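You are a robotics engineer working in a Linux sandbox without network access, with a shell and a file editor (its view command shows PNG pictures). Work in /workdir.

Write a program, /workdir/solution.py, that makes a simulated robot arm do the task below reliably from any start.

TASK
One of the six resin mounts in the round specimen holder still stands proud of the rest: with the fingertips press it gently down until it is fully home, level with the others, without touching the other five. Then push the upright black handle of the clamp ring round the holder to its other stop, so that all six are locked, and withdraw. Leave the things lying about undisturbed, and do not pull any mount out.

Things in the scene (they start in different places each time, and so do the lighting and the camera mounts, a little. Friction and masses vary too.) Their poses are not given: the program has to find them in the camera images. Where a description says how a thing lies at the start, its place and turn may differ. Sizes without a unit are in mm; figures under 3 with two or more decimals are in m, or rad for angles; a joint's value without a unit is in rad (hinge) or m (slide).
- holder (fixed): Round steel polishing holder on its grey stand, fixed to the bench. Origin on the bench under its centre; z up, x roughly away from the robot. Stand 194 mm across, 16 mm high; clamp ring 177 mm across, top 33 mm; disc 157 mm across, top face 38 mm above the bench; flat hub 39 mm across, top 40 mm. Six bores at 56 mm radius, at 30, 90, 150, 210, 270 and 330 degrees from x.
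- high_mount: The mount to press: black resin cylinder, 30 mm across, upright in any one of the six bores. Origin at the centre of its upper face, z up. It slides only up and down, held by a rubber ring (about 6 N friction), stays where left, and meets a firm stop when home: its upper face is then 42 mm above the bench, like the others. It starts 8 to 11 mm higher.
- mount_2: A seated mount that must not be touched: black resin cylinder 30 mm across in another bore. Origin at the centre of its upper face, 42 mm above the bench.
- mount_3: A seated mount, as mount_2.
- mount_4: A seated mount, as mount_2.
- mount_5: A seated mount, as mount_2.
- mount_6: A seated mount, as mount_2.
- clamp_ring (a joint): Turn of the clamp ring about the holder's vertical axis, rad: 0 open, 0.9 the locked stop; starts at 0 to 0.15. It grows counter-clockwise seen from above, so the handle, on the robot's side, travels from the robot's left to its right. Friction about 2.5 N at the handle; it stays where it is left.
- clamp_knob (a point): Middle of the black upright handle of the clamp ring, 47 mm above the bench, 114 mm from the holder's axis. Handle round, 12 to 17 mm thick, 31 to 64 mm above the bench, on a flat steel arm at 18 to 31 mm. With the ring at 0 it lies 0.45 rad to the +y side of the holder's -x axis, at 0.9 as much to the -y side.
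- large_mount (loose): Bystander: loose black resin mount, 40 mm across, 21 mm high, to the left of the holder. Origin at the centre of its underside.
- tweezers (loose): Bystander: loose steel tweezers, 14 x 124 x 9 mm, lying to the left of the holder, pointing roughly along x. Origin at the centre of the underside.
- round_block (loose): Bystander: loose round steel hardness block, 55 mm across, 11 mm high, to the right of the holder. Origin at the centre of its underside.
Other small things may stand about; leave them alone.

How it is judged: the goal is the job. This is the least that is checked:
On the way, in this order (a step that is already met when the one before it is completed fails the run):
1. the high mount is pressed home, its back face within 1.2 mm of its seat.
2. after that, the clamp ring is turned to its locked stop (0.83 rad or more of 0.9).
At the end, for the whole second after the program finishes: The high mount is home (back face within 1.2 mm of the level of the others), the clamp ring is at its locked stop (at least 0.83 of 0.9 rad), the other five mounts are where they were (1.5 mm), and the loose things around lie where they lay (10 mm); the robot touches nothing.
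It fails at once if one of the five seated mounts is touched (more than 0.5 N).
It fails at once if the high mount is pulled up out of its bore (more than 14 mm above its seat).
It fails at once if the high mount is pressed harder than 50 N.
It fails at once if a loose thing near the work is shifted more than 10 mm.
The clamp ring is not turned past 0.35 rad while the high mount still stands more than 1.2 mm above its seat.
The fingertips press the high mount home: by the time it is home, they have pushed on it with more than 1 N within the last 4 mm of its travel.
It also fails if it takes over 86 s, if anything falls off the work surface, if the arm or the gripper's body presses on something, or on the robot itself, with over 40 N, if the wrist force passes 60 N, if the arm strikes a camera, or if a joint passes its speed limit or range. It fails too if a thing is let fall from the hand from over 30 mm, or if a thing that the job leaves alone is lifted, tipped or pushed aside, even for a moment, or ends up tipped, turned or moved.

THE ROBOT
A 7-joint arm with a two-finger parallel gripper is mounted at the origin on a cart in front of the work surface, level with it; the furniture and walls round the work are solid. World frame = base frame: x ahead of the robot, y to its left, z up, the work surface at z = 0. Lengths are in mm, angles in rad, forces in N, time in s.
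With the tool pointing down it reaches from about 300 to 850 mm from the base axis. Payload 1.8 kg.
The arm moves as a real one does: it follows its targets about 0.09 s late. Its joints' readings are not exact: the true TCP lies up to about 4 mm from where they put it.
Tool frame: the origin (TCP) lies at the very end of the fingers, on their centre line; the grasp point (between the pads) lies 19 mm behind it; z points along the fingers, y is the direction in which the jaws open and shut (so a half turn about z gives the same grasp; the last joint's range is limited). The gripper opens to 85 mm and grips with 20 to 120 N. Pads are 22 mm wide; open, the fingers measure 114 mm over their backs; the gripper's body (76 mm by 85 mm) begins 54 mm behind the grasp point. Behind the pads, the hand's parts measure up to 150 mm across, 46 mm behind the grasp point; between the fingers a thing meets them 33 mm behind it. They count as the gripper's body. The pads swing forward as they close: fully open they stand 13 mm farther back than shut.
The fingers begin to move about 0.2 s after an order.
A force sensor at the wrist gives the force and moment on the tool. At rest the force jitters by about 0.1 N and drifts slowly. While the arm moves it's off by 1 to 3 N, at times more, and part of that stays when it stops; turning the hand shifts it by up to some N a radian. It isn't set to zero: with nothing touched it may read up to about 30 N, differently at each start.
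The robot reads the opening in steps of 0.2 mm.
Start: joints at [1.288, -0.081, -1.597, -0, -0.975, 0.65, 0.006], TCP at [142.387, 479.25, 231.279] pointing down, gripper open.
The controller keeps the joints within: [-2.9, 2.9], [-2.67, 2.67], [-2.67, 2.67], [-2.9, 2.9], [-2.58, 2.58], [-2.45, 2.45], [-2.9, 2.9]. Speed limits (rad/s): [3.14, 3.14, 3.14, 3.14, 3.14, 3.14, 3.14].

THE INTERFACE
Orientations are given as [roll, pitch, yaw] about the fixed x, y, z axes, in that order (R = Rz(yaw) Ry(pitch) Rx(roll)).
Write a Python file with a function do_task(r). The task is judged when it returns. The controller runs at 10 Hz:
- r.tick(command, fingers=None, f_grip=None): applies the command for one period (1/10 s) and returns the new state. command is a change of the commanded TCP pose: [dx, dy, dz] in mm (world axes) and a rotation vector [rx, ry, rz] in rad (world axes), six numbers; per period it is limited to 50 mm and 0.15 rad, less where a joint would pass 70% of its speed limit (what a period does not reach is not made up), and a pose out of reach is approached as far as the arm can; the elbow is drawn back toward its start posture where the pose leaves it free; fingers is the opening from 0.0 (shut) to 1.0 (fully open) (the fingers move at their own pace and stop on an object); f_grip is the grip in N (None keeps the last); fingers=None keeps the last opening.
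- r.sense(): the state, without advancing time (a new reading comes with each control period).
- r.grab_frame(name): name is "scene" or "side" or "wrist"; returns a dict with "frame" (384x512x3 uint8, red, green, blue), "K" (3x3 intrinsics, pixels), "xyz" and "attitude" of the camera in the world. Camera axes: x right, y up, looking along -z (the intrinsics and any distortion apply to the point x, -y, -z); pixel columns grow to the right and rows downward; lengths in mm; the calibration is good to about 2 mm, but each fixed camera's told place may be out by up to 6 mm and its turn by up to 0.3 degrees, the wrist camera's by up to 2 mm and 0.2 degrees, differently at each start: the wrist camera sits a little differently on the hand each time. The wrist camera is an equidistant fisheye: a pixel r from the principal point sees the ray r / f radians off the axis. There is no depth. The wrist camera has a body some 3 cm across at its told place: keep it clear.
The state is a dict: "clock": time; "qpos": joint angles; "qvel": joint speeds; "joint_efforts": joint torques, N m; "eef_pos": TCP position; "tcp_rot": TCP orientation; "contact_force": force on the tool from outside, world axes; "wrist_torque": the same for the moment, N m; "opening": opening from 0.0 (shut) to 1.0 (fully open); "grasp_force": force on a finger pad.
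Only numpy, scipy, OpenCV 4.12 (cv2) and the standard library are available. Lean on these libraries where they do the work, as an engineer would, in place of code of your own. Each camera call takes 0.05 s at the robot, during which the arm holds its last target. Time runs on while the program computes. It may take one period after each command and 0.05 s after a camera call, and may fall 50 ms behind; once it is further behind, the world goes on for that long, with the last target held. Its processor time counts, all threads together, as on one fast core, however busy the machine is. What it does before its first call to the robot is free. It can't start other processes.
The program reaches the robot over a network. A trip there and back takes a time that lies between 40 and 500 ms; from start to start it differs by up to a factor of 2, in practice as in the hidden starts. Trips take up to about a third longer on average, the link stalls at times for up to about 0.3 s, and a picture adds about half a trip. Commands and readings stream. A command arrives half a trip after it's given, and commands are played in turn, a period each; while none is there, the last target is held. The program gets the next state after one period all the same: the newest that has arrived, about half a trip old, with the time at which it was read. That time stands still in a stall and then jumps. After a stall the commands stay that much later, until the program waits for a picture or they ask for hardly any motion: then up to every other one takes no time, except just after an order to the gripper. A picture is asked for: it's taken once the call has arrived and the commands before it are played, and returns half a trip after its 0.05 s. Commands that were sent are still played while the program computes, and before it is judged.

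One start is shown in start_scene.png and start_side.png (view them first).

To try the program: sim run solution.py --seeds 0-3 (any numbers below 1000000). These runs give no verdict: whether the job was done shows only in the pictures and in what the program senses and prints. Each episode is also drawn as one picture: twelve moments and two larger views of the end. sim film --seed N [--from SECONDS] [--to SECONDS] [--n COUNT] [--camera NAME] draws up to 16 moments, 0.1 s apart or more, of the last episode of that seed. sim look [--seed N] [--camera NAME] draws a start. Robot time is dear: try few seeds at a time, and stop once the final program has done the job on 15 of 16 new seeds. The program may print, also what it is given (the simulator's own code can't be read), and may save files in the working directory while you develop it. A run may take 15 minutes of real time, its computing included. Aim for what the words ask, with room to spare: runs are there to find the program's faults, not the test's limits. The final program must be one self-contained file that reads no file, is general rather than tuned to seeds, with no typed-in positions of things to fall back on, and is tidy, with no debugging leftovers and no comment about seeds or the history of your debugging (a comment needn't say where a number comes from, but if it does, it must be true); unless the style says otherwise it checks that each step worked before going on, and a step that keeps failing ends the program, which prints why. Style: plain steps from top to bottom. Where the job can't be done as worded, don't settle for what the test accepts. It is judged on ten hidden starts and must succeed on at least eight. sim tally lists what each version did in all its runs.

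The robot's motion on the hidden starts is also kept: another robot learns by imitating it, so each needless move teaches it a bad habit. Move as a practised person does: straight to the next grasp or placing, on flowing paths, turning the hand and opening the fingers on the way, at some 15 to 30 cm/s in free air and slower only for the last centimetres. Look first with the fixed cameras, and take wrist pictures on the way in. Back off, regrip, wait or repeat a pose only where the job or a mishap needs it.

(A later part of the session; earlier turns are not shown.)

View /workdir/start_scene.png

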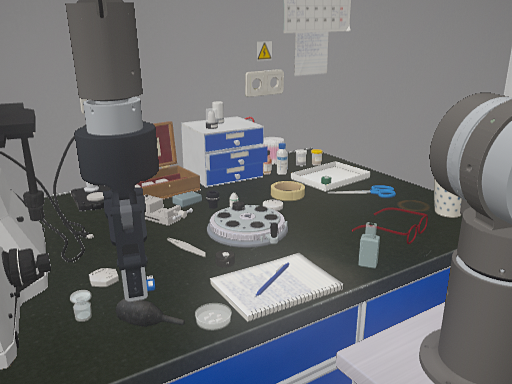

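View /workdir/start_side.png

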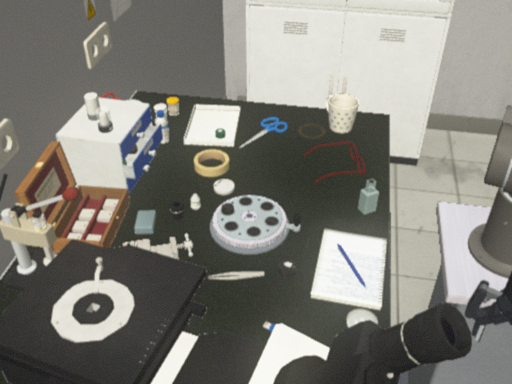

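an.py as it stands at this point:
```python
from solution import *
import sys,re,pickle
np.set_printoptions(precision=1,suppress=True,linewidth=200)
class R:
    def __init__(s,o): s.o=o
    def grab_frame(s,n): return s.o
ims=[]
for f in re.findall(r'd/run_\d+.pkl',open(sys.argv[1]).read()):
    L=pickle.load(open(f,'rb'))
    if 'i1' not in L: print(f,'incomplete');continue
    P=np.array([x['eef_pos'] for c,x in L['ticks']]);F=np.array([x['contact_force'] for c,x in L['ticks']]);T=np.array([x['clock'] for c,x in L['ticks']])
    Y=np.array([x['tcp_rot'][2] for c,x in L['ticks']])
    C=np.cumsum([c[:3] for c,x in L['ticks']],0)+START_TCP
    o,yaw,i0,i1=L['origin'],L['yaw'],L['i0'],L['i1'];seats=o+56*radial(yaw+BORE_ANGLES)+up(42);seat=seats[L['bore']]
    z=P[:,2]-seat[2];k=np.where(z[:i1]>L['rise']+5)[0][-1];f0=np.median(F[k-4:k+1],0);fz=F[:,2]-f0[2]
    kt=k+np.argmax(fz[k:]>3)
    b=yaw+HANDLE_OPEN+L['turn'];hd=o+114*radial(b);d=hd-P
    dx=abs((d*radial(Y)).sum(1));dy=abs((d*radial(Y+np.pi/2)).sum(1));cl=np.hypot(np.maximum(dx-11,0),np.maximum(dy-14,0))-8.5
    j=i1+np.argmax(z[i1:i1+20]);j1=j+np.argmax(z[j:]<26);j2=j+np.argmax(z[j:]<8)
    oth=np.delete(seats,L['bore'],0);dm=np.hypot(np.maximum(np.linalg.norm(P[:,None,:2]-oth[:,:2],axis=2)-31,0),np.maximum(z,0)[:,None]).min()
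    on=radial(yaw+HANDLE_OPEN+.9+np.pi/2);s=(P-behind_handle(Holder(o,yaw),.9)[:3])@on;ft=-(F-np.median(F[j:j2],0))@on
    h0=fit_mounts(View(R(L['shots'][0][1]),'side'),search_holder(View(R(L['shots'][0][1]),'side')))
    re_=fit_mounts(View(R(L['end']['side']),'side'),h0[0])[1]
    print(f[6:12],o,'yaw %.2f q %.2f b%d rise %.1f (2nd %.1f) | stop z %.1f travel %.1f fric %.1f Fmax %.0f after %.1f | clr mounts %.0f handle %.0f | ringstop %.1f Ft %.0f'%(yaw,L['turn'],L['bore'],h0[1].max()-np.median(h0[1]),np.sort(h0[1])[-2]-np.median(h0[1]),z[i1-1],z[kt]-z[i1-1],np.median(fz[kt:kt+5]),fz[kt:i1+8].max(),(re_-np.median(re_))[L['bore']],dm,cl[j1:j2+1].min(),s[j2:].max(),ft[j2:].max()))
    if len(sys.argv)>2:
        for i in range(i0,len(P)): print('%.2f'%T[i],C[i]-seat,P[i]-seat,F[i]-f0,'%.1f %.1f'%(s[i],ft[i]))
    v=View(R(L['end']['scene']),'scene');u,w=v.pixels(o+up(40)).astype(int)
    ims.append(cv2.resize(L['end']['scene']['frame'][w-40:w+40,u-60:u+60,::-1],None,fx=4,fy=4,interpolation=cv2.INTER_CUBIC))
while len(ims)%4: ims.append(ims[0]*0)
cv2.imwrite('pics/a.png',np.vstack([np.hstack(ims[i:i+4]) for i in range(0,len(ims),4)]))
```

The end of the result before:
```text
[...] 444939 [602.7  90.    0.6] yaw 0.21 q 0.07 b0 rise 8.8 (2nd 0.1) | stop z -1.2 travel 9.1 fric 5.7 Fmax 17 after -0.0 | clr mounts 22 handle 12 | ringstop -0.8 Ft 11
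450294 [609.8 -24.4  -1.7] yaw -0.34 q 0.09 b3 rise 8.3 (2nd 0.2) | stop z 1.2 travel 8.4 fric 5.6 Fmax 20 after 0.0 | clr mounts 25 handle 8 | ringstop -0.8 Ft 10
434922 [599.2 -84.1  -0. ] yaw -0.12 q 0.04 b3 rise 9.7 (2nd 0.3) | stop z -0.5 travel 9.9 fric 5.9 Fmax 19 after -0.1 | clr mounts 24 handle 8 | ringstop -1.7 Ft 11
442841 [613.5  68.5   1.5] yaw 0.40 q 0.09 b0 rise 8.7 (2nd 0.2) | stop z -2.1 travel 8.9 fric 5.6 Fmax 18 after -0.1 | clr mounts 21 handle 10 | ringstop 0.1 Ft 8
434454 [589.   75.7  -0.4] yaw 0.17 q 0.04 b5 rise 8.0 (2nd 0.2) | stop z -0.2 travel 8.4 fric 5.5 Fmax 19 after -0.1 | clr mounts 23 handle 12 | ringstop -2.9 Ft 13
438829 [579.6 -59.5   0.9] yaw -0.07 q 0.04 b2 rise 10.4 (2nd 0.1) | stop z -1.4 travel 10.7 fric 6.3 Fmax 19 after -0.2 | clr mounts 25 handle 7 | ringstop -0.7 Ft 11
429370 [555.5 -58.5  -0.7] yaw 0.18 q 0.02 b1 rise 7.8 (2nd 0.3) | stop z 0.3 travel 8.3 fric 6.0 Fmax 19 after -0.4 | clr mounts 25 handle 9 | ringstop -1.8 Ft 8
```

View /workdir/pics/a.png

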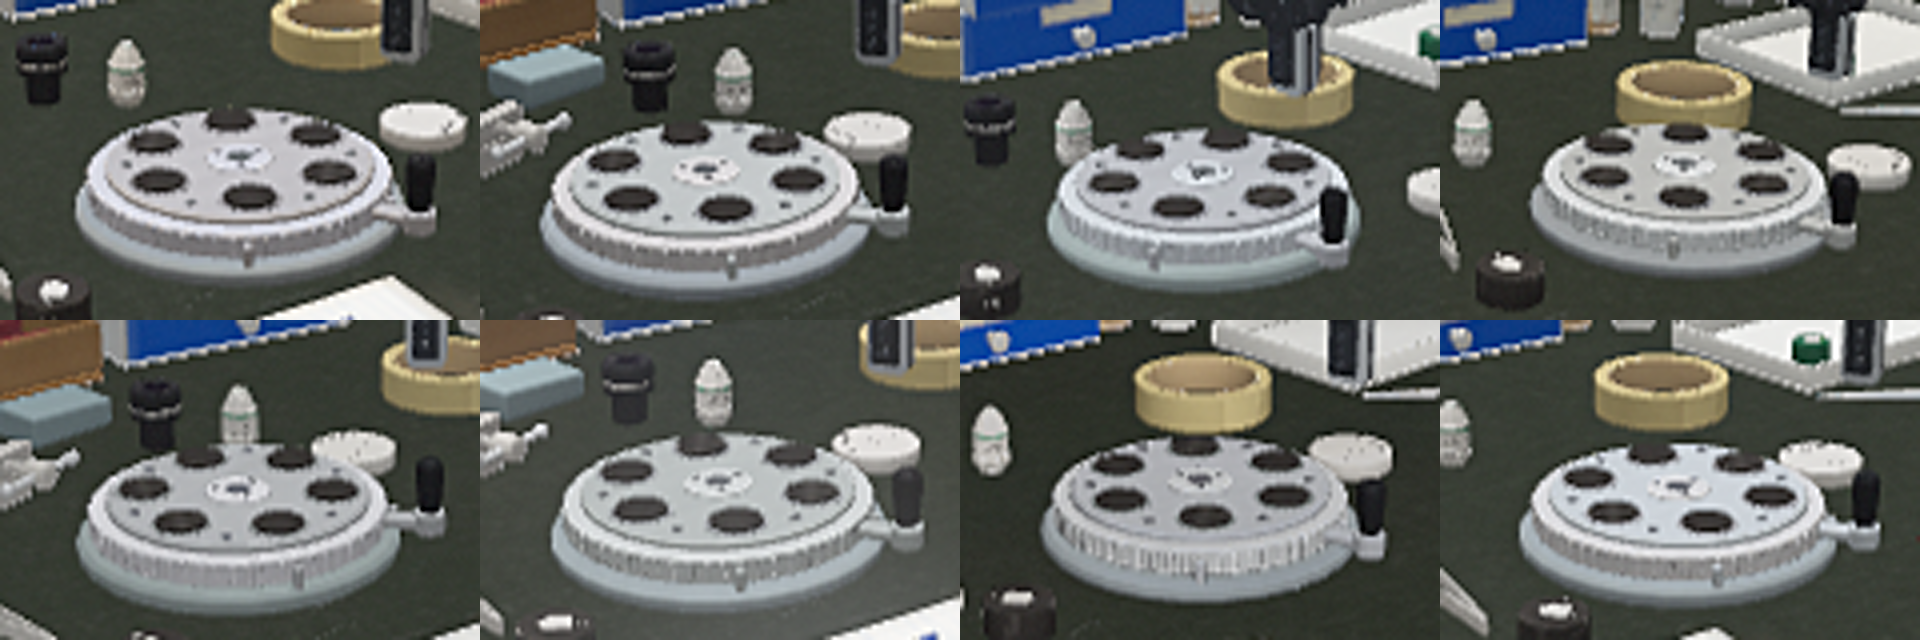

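```bash
cd /workdir; sim run dev.py --seeds 108-113 > log3; grep -v -e printed -e d/run -e drawn log3; python3 an.py log3; sim run solution.py --seeds 114-115 | tee log4
python3 - <<'E'
import re,pickle,cv2,numpy as np
ims=[]
for f in re.findall(r'd/run_\d+.pkl',open('log2').read()+open('log3').read()):
    L=pickle.load(open(f,'rb'));a,b=[cv2.GaussianBlur(x['frame'],(0,0),.8).astype(float) for x in(L['shots'][0][1],L['end']['side'])]
    d=np.abs(a-b*np.median(a)/np.median(b)).mean(2);a[d>16]=(255,0,0);ims.append(cv2.resize(a[120:340,120:420,::-1].astype(np.uint8),None,fx=1.5,fy=1.5))
ims+=[ims[0]*0]*2
cv2.imwrite('pics/b.png',np.vstack([np.hstack(ims[i:i+4]) for i in range(0,16,4)]))
cv2.imwrite('pics/c.png',np.vstack([cv2.imread(p) for p in re.findall(r'/workdir/\S+png',open('log4').read())]))
E
sim tally; cat solution.py
```

View /workdir/pics/b.png

View /workdir/pics/c.png

```text
seed 108: ran (14.48 s, 0.05 s of it while the program computed)
  peaks (forces smoothed over 0.04 s; joint_speed as a share of its limit): {'wrist_N': 18.87, 'joint_speed': 0.29}
    Done: the mount is home and the clamp ring stands at 0.90 rad.
seed 109: ran (15.23 s, 0.05 s of it while the program computed)
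  peaks (forces smoothed over 0.04 s; joint_speed as a share of its limit): {'wrist_N': 18.38, 'joint_speed': 0.2}
    Done: the mount is home and the clamp ring stands at 0.89 rad.
seed 110: ran (16.0 s)
  peaks (forces smoothed over 0.04 s; joint_speed as a share of its limit): {'wrist_N': 19.83, 'joint_speed': 0.23}
    Done: the mount is home and the clamp ring stands at 0.90 rad.
seed 111: ran (14.97 s, 0.05 s of it while the program computed)
  peaks (forces smoothed over 0.04 s; joint_speed as a share of its limit): {'wrist_N': 17.35, 'joint_speed': 0.21}
    Done: the mount is home and the clamp ring stands at 0.89 rad.
seed 112: ran (14.47 s)
  peaks (forces smoothed over 0.04 s; joint_speed as a share of its limit): {'wrist_N': 18.84, 'joint_speed': 0.45}
    Done: the mount is home and the clamp ring stands at 0.89 rad.
seed 113: ran (15.77 s)
  peaks (forces smoothed over 0.04 s; joint_speed as a share of its limit): {'wrist_N': 19.94, 'joint_speed': 0.26}
    Done: the mount is home and the clamp ring stands at 0.89 rad.
6 run
425304 [618.4  70.6  -0.5] yaw 0.07 q 0.05 b2 rise 10.4 (2nd 0.4) | stop z -0.1 travel 10.6 fric 6.0 Fmax 19 after 0.2 | clr mounts 25 handle 8 | ringstop 0.0 Ft 11
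445897 [594.8   3.2   0.2] yaw 0.04 q 0.00 b4 rise 7.5 (2nd 0.3) | stop z -0.7 travel 8.9 fric 5.2 Fmax 19 after -0.5 | clr mounts 22 handle 9 | ringstop -2.8 Ft 14
430169 [606.2  66.3   1.3] yaw 0.37 q 0.13 b1 rise 7.9 (2nd 0.1) | stop z -1.8 travel 8.5 fric 6.0 Fmax 20 after -1.1 | clr mounts 24 handle 7 | ringstop 0.3 Ft 8
431912 [604.3  16.6   1.2] yaw 0.46 q 0.07 b4 rise 7.6 (2nd 0.1) | stop z -1.8 travel 9.1 fric 5.8 Fmax 17 after -0.7 | clr mounts 21 handle 8 | ringstop -0.2 Ft 7
439718 [573.1 118.1   0.3] yaw -0.30 q 0.02 b2 rise 9.4 (2nd 0.1) | stop z -0.8 travel 10.2 fric 6.0 Fmax 19 after -0.5 | clr mounts 24 handle 6 | ringstop -1.9 Ft 13
418962 [576.1 -36.6   0.3] yaw -0.12 q 0.05 b4 rise 8.8 (2nd 0.0) | stop z -0.7 travel 10.8 fric 6.3 Fmax 20 after -0.8 | clr mounts 24 handle 12 | ringstop -1.6 Ft 11
seed 114: ran (13.38 s, 0.1 s of it while the program computed)
  peaks (forces smoothed over 0.04 s; joint_speed as a share of its limit): {'wrist_N': 21.86, 'joint_speed': 0.22}
  printed:
    Done: the mount is home and the clamp ring stands at 0.89 rad.
seed 115: ran (12.92 s)
  peaks (forces smoothed over 0.04 s; joint_speed as a share of its limit): {'wrist_N': 20.99, 'joint_speed': 0.32}
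  printed:
    Done: the mount is home and the clamp ring stands at 0.89 rad.
seed 114 drawn, picture: /workdir/pics/film_27_114.png
seed 115 drawn, picture: /workdir/pics/film_27_115.png
2 run
version 1, grab.py: 4 runs, on seeds 0-3; peak wrist force 1 N, highest fall 0 mm, largest shift of a thing to be left alone 0 mm
version 2, ex1.py: 2 runs, on seeds 4-5; peak wrist force 4 N, highest fall 0 mm, largest shift of a thing to be left alone 0 mm
version 3, ex2.py: 1 runs, on seeds 4; peak wrist force 23 N, highest fall 0 mm, largest shift of a thing to be left alone 0 mm
version 4, dev.py: 4 runs, on seeds 0-3; peak wrist force 20 N, highest fall 0 mm, largest shift of a thing to be left alone 0 mm
version 5, dev.py: 14 runs, on seeds 100-113; peak wrist force 21 N, highest fall 0 mm, largest shift of a thing to be left alone 0 mm
version 6, solution.py as it stands: 2 runs, on seeds 114-115; peak wrist force 22 N, highest fall 0 mm, largest shift of a thing to be left alone 0 mm
"""Press the proud mount of the specimen holder home, then lock the clamp ring.

Lengths are in mm, angles in rad, forces in N, times in s.
"""
from collections import namedtuple

import cv2
import numpy as np
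from scipy.interpolate import BPoly
from scipy.ndimage import uniform_filter1d
from scipy.optimize import least_squares
from scipy.spatial.transform import Rotation
from scipy.special import expit

# The holder.
DISC_RADIUS, DISC_TOP = 78.5, 38.0
BORE_CIRCLE = 56.0
BORE_ANGLES = np.radians(30 + 60 * np.arange(6))
MOUNT_RADIUS, MOUNT_HOME = 15.0, 42.0
HANDLE_CIRCLE = 114.0
HANDLE_OPEN = np.pi - 0.45              # bearing of the handle on the holder with the ring at 0
RING_START, RING_STOP = 0.075, 0.9      # middle of the start range, and the locked stop

# The robot.
PERIOD = 0.1
START_TCP = (142.387, 479.25, 231.279)  # the commanded position at the start

# The motion.
ACCELERATION = 500.0
FREE_SPEED, SWEEP_SPEED, MEET_SPEED, PRESS_SPEED, CREEP_SPEED = 270.0, 80.0, 40.0, 15.0, 3.5
LOOK_POSE = (-78.0, 55.0, 165.0, 0.2)   # from the holder: the wrist camera sees all of it
ARM_GIVE = 1.3                          # how far the arm yields to the mount's friction
PUSH_HEIGHT = 46.0                      # of the fingertips, well above the handle's steel arm
PUSH_GAP = 22.0                         # TCP to the handle's axis when a finger's back touches it

Holder = namedtuple("Holder", "origin yaw")


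class StepFailed(Exception):
    """A step of the job did not work; the message says why."""


def radial(angle):
    """Horizontal unit vector(s) at a bearing."""
    return np.stack([np.cos(angle), np.sin(angle), np.zeros_like(angle)], axis=-1)


def up(height):
    return np.array([0.0, 0.0, height])


# ---------------------------------------------------------------- seeing

class View:
    """One grey picture with its camera's geometry."""

    def __init__(self, r, name):
        shot = r.grab_frame(name)
        self.grey = cv2.cvtColor(shot["frame"], cv2.COLOR_RGB2GRAY).astype(np.float32)
        K = np.asarray(shot["K"])
        self.focal, self.middle = K.diagonal()[:2], K[:2, 2]
        self.place = np.asarray(shot["xyz"])
        self.axes = Rotation.from_euler("xyz", shot["attitude"]).as_matrix() * [1, -1, -1]
        self.fisheye = name == "wrist"

    def pixels(self, points):
        """Where world points appear in the picture."""
        local = (points - self.place) @ self.axes
        across, depth = local[..., :2], local[..., 2:]
        if self.fisheye:
            off_axis = np.linalg.norm(across, axis=-1, keepdims=True) + 1e-9
            return self.middle + self.focal * across / off_axis * np.arctan2(off_axis, depth)
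        return self.middle + self.focal * across / depth

    def on_plane(self, pixels, z):
        """The x, y at which the pixels' rays reach the height z."""
        across = (pixels - self.middle) / self.focal
        if self.fisheye:
            angle = np.linalg.norm(across, axis=-1, keepdims=True) + 1e-9
            across = across * np.tan(angle) / angle
        rays = np.column_stack([across, np.ones(len(across))]) @ self.axes.T
        return self.place[:2] + rays[:, :2] * (z - self.place[2]) / rays[:, 2:]

    def brightness(self, grid):
        """The picture sampled at a two-dimensional grid of world points."""
        return cv2.remap(self.grey, self.pixels(grid).astype(np.float32), None, cv2.INTER_LINEAR)


def search_holder(view):
    """Search a plan view of the arm's reach for six dark spots on a bright disc."""
    cell, half = 3.0, 26
    x, y = np.meshgrid(np.arange(220, 930, cell), np.arange(-450, 450, cell))
    plan = view.brightness(np.dstack([x, y, np.full_like(x, MOUNT_HOME)]))
    v, u = np.mgrid[-half:half + 1, -half:half + 1] * cell
    disc = (np.hypot(u, v) < DISC_RADIUS).astype(np.float32)
    matches = []
    for yaw in np.radians(np.arange(-30, 30, 7.5)):
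        pattern = disc.copy()
        for bore in BORE_CIRCLE * radial(BORE_ANGLES + yaw):
            pattern[np.hypot(u - bore[0], v - bore[1]) < MOUNT_RADIUS + 1] = 0
        scores = cv2.matchTemplate(plan, pattern, cv2.TM_CCOEFF_NORMED, mask=disc)
        scores[~(np.abs(scores) < 1)] = 0       # blank patches have no correlation
        _, score, _, (column, row) = cv2.minMaxLoc(scores)
        matches.append((score, x[0, column + half], y[row + half, 0], yaw))
    score, x, y, yaw = max(matches)
    if score < 0.55:
        raise StepFailed(f"the holder is not to be seen (best match {score:.2f})")
    return Holder(np.array([x, y, 0.0]), yaw)


def fit_mounts(view, guess, rises=None):
    """Fit the six mounts' silhouettes to a picture; return the holder and their rises.

    An oblique view yields how far each mount rises above its seat. With the rises
    given, a view from above yields the height of the holder in their place.
    """
    rim = view.pixels(guess.origin + up(DISC_TOP) + DISC_RADIUS * radial(np.arange(0, 6.3, 0.2)))
    low = np.maximum(rim.min(axis=0), 0).astype(int)
    high = np.minimum(rim.max(axis=0), view.grey.shape[::-1]).astype(int)
    stride = 2 if view.fisheye else 1
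    pixels = np.mgrid[low[0]:high[0]:stride, low[1]:high[1]:stride].reshape(2, -1).T
    from_axis = np.linalg.norm(view.on_plane(pixels, DISC_TOP) - guess.origin[:2], axis=1)
    pixels = pixels[(from_axis > 22) & (from_axis < DISC_RADIUS + 3)]
    if len(pixels) < 300:
        raise StepFailed("the holder is outside the picture")
    seen = view.grey[pixels[:, 1], pixels[:, 0]]
    dark, bright = np.percentile(seen, [10, 75])

    # Points of the plane are complex numbers here.
    def hits(shift, z):
        return (view.on_plane(pixels + shift, z) @ [1, 1j])[:, None]

    foot = hits((0, 0), DISC_TOP)
    slant = hits((0, 0), DISC_TOP + 1) - foot
    per_column, per_row = hits((1, 0), DISC_TOP) - foot, hits((0, 1), DISC_TOP) - foot

    def unpack(p):
        if rises is None:
            return Holder(np.array([p[0], p[1], 0.0]), p[2]), p[5:]
        return Holder(p[[0, 1, 5]], p[2]), rises

    def mismatch(p):
        ((x, y, z), yaw), rise = unpack(p)
        gap = foot + slant * z - (x + 1j * y + BORE_CIRCLE * np.exp(1j * (BORE_ANGLES + yaw)))
        gap = gap + slant * np.clip(-(gap / slant).real, 0, MOUNT_HOME - DISC_TOP + rise)
        gap = np.take_along_axis(gap, np.abs(gap).argmin(axis=1)[:, None], axis=1)
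        normal = gap / np.abs(gap)
        blur = 0.4 * np.hypot((per_column / normal).real, (per_row / normal).real)
        drawn = p[3] + (p[4] - p[3]) * expit((np.abs(gap) - MOUNT_RADIUS) / blur)
        return (drawn[:, 0] - seen) / max(bright - dark, 1.0)

    start = np.r_[guess.origin[:2], guess.yaw, dark, bright, [2.0] * 6 if rises is None else 0.0]
    fit = least_squares(mismatch, start, loss="soft_l1", f_scale=0.3, x_scale="jac",
                        ftol=1e-3, max_nfev=25)
    misfit = np.mean(np.abs(fit.fun) > 0.5)
    if misfit > 0.08:
        raise StepFailed(f"the six mounts do not fit the picture ({misfit:.0%} of it differs)")
    return unpack(fit.x)


def ring_turn(view, holder):
    """The clamp ring's turn, from the bright steel arm that carries its handle."""
    step, arm_height, arm_span = 0.004, 26.0, 0.13
    bearings = np.pi + np.arange(-1.3, 1.3, step)
    radii = np.arange(101.0, 106.0)[:, None, None]      # outside the stand and its stop pins
    profile = view.brightness(holder.origin + up(arm_height) + radii * radial(bearings)).mean(axis=0)
    peak = uniform_filter1d(profile, int(arm_span / step)).argmax()
    bench, steel = np.median(profile), profile[peak]
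    arm = (profile > (bench + steel) / 2) & (np.abs(bearings - bearings[peak]) < arm_span)
    if steel < 1.4 * bench or not 0.6 < arm.sum() * step / arm_span < 1.6:
        raise StepFailed("the handle's arm is not to be seen")
    return bearings[arm].mean() - holder.yaw - HANDLE_OPEN


def survey(view):
    """Return the holder, the proud mount's bore and its rise, from a fixed camera."""
    holder, rises = fit_mounts(view, search_holder(view))
    rises = rises - np.median(rises)
    runner_up, bore = np.argsort(rises)[-2:]
    if rises[bore] - rises[runner_up] < 3:
        raise StepFailed(f"no mount stands clearly proud (rises {rises.round(1)} mm)")
    return holder, bore, np.clip(rises[bore], 8, 11)


def survey_from_fixed_cameras(r):
    """Use the side camera, which sees the disc best, or failing that the scene camera."""
    for name in ("side", "scene"):
        try:
            return survey(View(r, name))
        except StepFailed as reason:
            print(f"{name} camera: {reason}")
    raise StepFailed("neither fixed camera shows which mount to press")


def measure_from_wrist(r, yaw, rises):
    """Return the holder as the hand finds it, and the turn of its clamp ring."""
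    for _ in range(2):
        view = View(r, "wrist")
        try:
            holder, _ = fit_mounts(view, Holder(search_holder(view).origin, yaw), rises)
            turn = ring_turn(view, holder)
        except StepFailed as reason:
            print(f"wrist camera: {reason}")
            continue
        # The bores repeat every 60 degrees; the handle tells which way the holder faces.
        sixths = np.pi / 3 * round((turn - RING_START) / (np.pi / 3))
        return Holder(holder.origin, holder.yaw + sixths), turn - sixths
    raise StepFailed("the wrist camera cannot measure the holder")


# ---------------------------------------------------------------- moving

def bezier(*poses):
    """A smooth path from the first pose to the last, shaped by those between."""
    return BPoly(np.array(poses)[:, None], [0, 1])(np.linspace(0, 1, 120))


def above(pose, height):
    return pose + [0.0, 0.0, height, 0.0]


def behind_handle(holder, turn, clearance=0.0):
    """The pose that has a finger's back square to the handle, at this turn of the ring."""
    bearing = holder.yaw + HANDLE_OPEN + turn
    handle = holder.origin + HANDLE_CIRCLE * radial(bearing) + up(PUSH_HEIGHT)
    return np.r_[handle - (PUSH_GAP + clearance) * radial(bearing + np.pi / 2), bearing - np.pi]


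class Arm:
    """Moves the shut hand, pointing down, through poses (x, y, z, yaw)."""

    def __init__(self, r):
        self.r = r
        self.states = [r.sense()]
        self.pose = np.r_[START_TCP, self.states[0]["tcp_rot"][2]]

    def tip(self, age=0):
        return np.asarray(self.states[-1 - age]["eef_pos"])

    def force(self, readings=1):
        return np.median([state["contact_force"] for state in self.states[-readings:]], axis=0)

    def step(self, pose):
        dx, dy, dz, turn = pose - self.pose
        state = self.r.tick([dx, dy, dz, 0.0, 0.0, turn], fingers=0.0, f_grip=40.0)
        self.pose = pose
        if state["clock"] > self.states[-1]["clock"]:
            self.states.append(state)

    def follow(self, *legs):
        """Run through consecutive (path, top speed) legs without stopping between them."""
        path = np.vstack([self.pose] + [leg[1:] for leg, _ in legs])
        limit = np.concatenate([[0.0]] + [np.full(len(leg) - 1, speed) for leg, speed in legs])
        limit[-1] = 0.0
        pieces = np.linalg.norm(np.diff(path, axis=0) * [1, 1, 1, 100], axis=1)
        gone = np.r_[0, np.cumsum(pieces)]
        speed = np.sqrt((limit ** 2 + 2 * ACCELERATION * np.abs(gone - gone[:, None])).min(axis=1))
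        times = np.r_[0, np.cumsum(2 * pieces / (speed[1:] + speed[:-1]))]
        for t in np.linspace(0, times[-1], int(np.ceil(times[-1] / PERIOD)) + 1)[1:]:
            self.step(np.array([np.interp(t, times, axis) for axis in path.T]))

    def creep_to_stop(self, direction, base_force, extra_force, reach):
        """Creep on until the fingertips stand still against extra_force; say if they did.

        The pace is slow because the readings come late, and the force grows meanwhile.
        """
        for _ in range(int(reach / (CREEP_SPEED * PERIOD))):
            self.step(self.pose + np.r_[direction, 0.0] * CREEP_SPEED * PERIOD)
            resistance = (base_force - self.force()) @ direction
            advance = (self.tip() - self.tip(age=2)) @ direction
            if resistance > extra_force and (advance < 0.3 or resistance > extra_force + 8):
                return True
        return False


# ---------------------------------------------------------------- the job

def press_mount(arm, holder, bore, rise):
    """Come down on the proud mount and press until it meets its seat."""
    seat = holder.origin + BORE_CIRCLE * radial(holder.yaw + BORE_ANGLES[bore]) + up(MOUNT_HOME)
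    home = np.r_[seat, behind_handle(holder, RING_START)[3]]
    hover = above(home, rise + 7)
    arm.follow((bezier(arm.pose, above(hover, 55), above(hover, 25), hover), FREE_SPEED),
               (bezier(hover, above(home, -ARM_GIVE)), PRESS_SPEED))
    in_air = [state["contact_force"] for state in arm.states if state["eef_pos"][2] > hover[2] - 2]
    free_force = np.median(in_air[-5:], axis=0)
    for force in (11.0, 22.0):
        if not arm.creep_to_stop(up(-1.0), free_force, force, reach=12.0):
            raise StepFailed("the fingertips met no firm stop under the mount")
        height = arm.tip()[2] - seat[2]
        if abs(height) < 5.5:
            return
    raise StepFailed(f"the press stopped {height:+.1f} mm from the mount's seat")


def push_handle(arm, holder, turn):
    """Drop in behind the handle, sweep it to its stop and withdraw; say if the stop was felt."""
    run_up, near = behind_handle(holder, turn, 30.0), behind_handle(holder, turn, 6.0)
    sweep = np.array([behind_handle(holder, t) for t in np.linspace(turn, RING_STOP, 60)])
    arm.follow((bezier(arm.pose, above(arm.pose, 60), above(run_up, 70), run_up, near), FREE_SPEED),
               (bezier(near, sweep[0]), MEET_SPEED),
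               (sweep, SWEEP_SPEED))
    onward = radial(holder.yaw + HANDLE_OPEN + RING_STOP + np.pi / 2)
    felt_stop = arm.creep_to_stop(onward, arm.force(readings=7), 4.0, reach=10.0)
    clear = behind_handle(holder, RING_STOP, 10.0)
    arm.follow((bezier(arm.pose, clear, clear, above(clear, 85)), FREE_SPEED))
    return felt_stop


def lock_ring(r, arm, holder, turn):
    """Push the handle round, and see from above that it lies at the locked stop."""
    for _ in range(2):
        felt_stop = push_handle(arm, holder, turn)
        turn = ring_turn(View(r, "wrist"), holder)
        if turn > RING_STOP - (0.05 if felt_stop else 0.02):
            return turn
    raise StepFailed(f"the clamp ring stays at {turn:.2f} of {RING_STOP} rad")


def do_task(r):
    arm = Arm(r)
    try:
        # 1. Find the holder and its proud mount.
        holder, bore, rise = survey_from_fixed_cameras(r)

        # 2. Move in, shutting the fingers, and measure the holder closely on the way.
        look = np.r_[holder.origin, 0.0] + LOOK_POSE
        arm.follow((bezier(arm.pose, above((arm.pose + look) / 2, 30), look), FREE_SPEED))
        holder, turn = measure_from_wrist(r, holder.yaw, rise * np.eye(6)[bore])

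        # 3. Press the mount home.
        press_mount(arm, holder, bore, rise)

        # 4. Lock the clamp ring and withdraw.
        turn = lock_ring(r, arm, holder, turn)
        print(f"Done: the mount is home and the clamp ring stands at {turn:.2f} rad.")
    except StepFailed as reason:
        print(f"Stopped: {reason}.")
        if arm.pose[2] < 100:
            arm.follow((bezier(arm.pose, above(arm.pose, 85)), FREE_SPEED))
```

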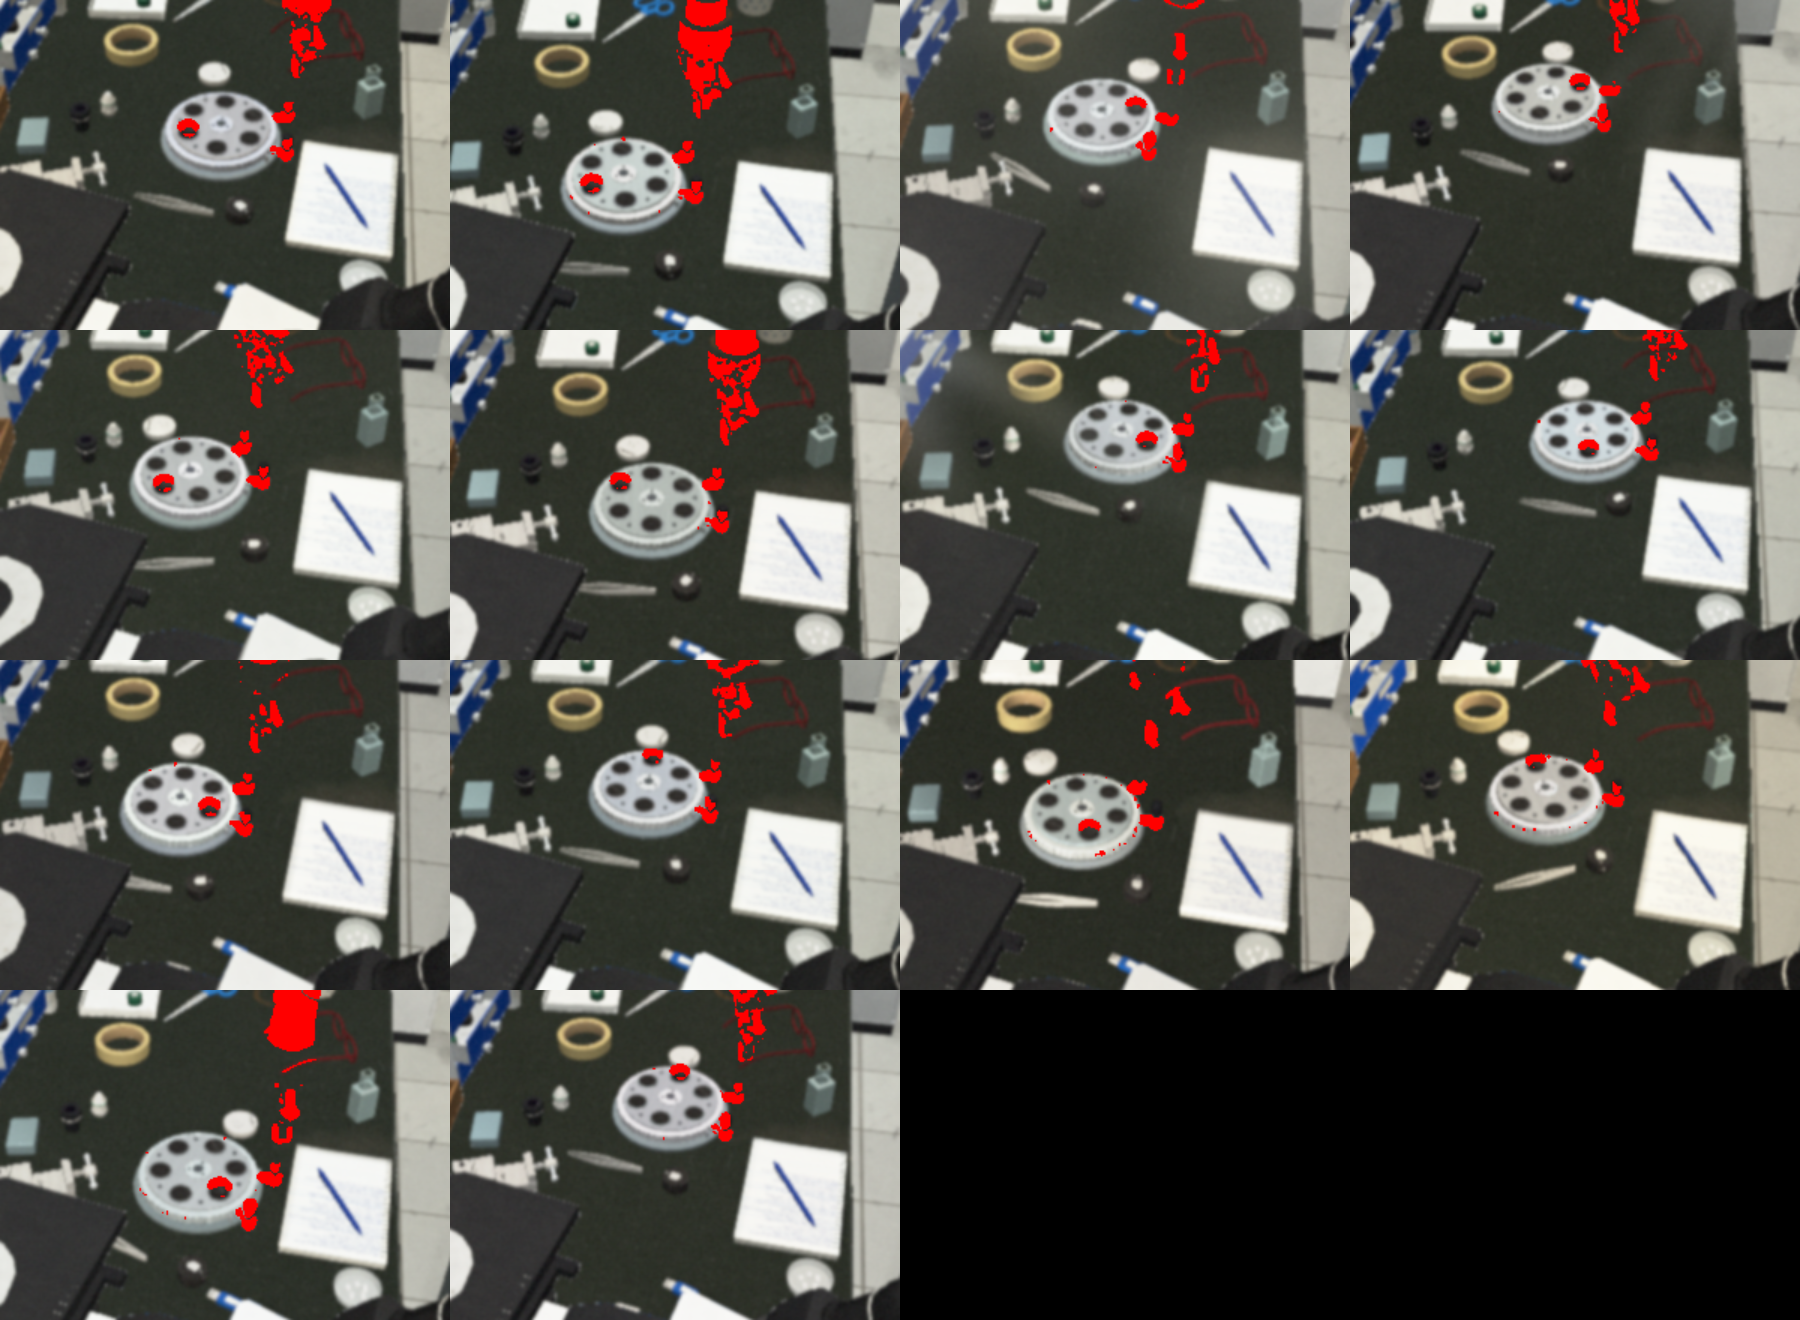

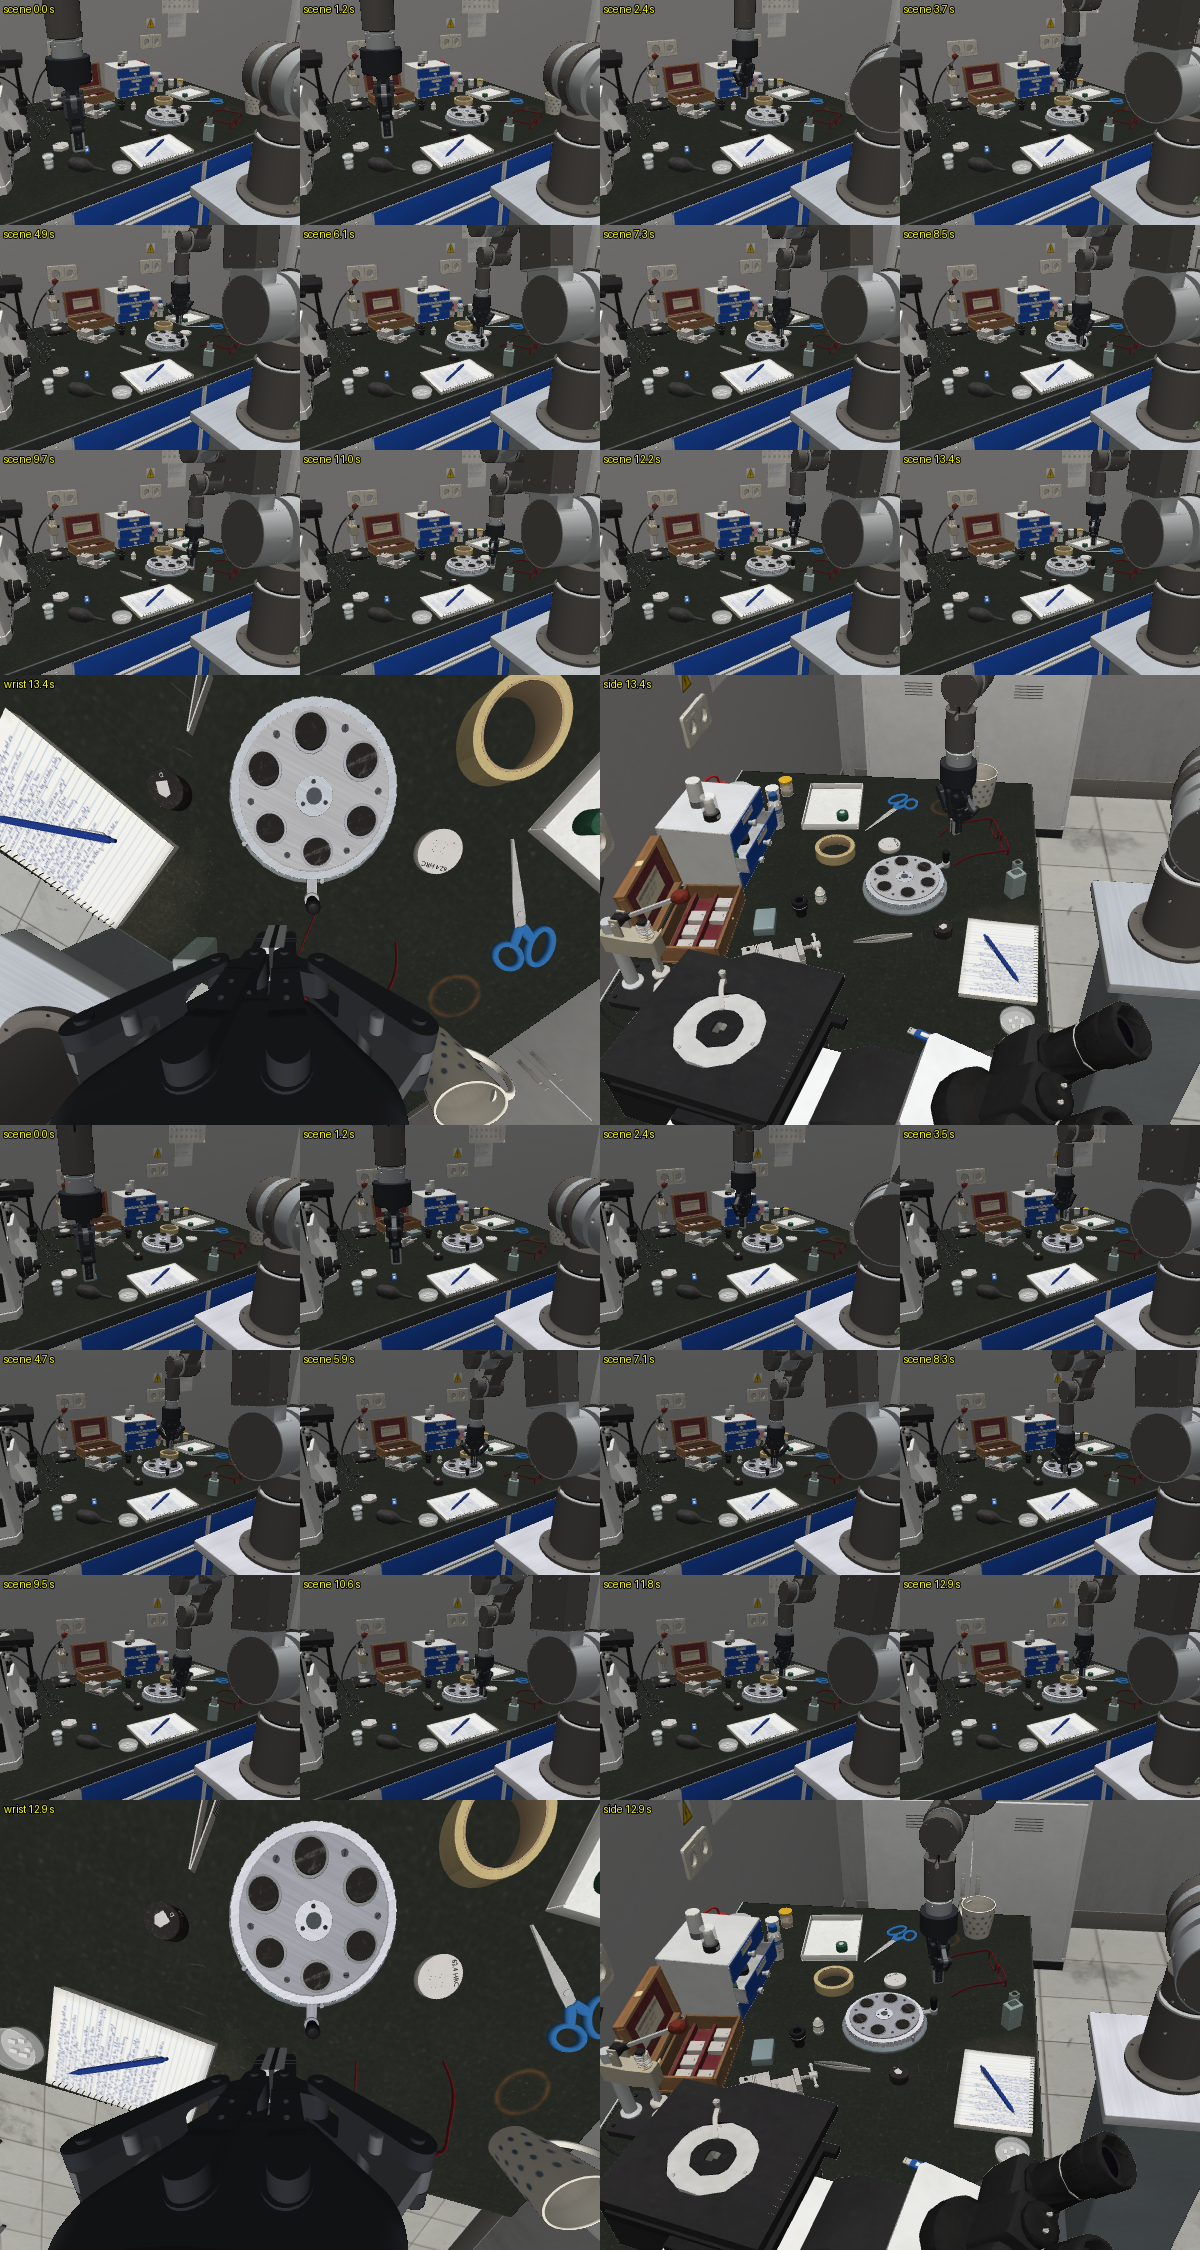

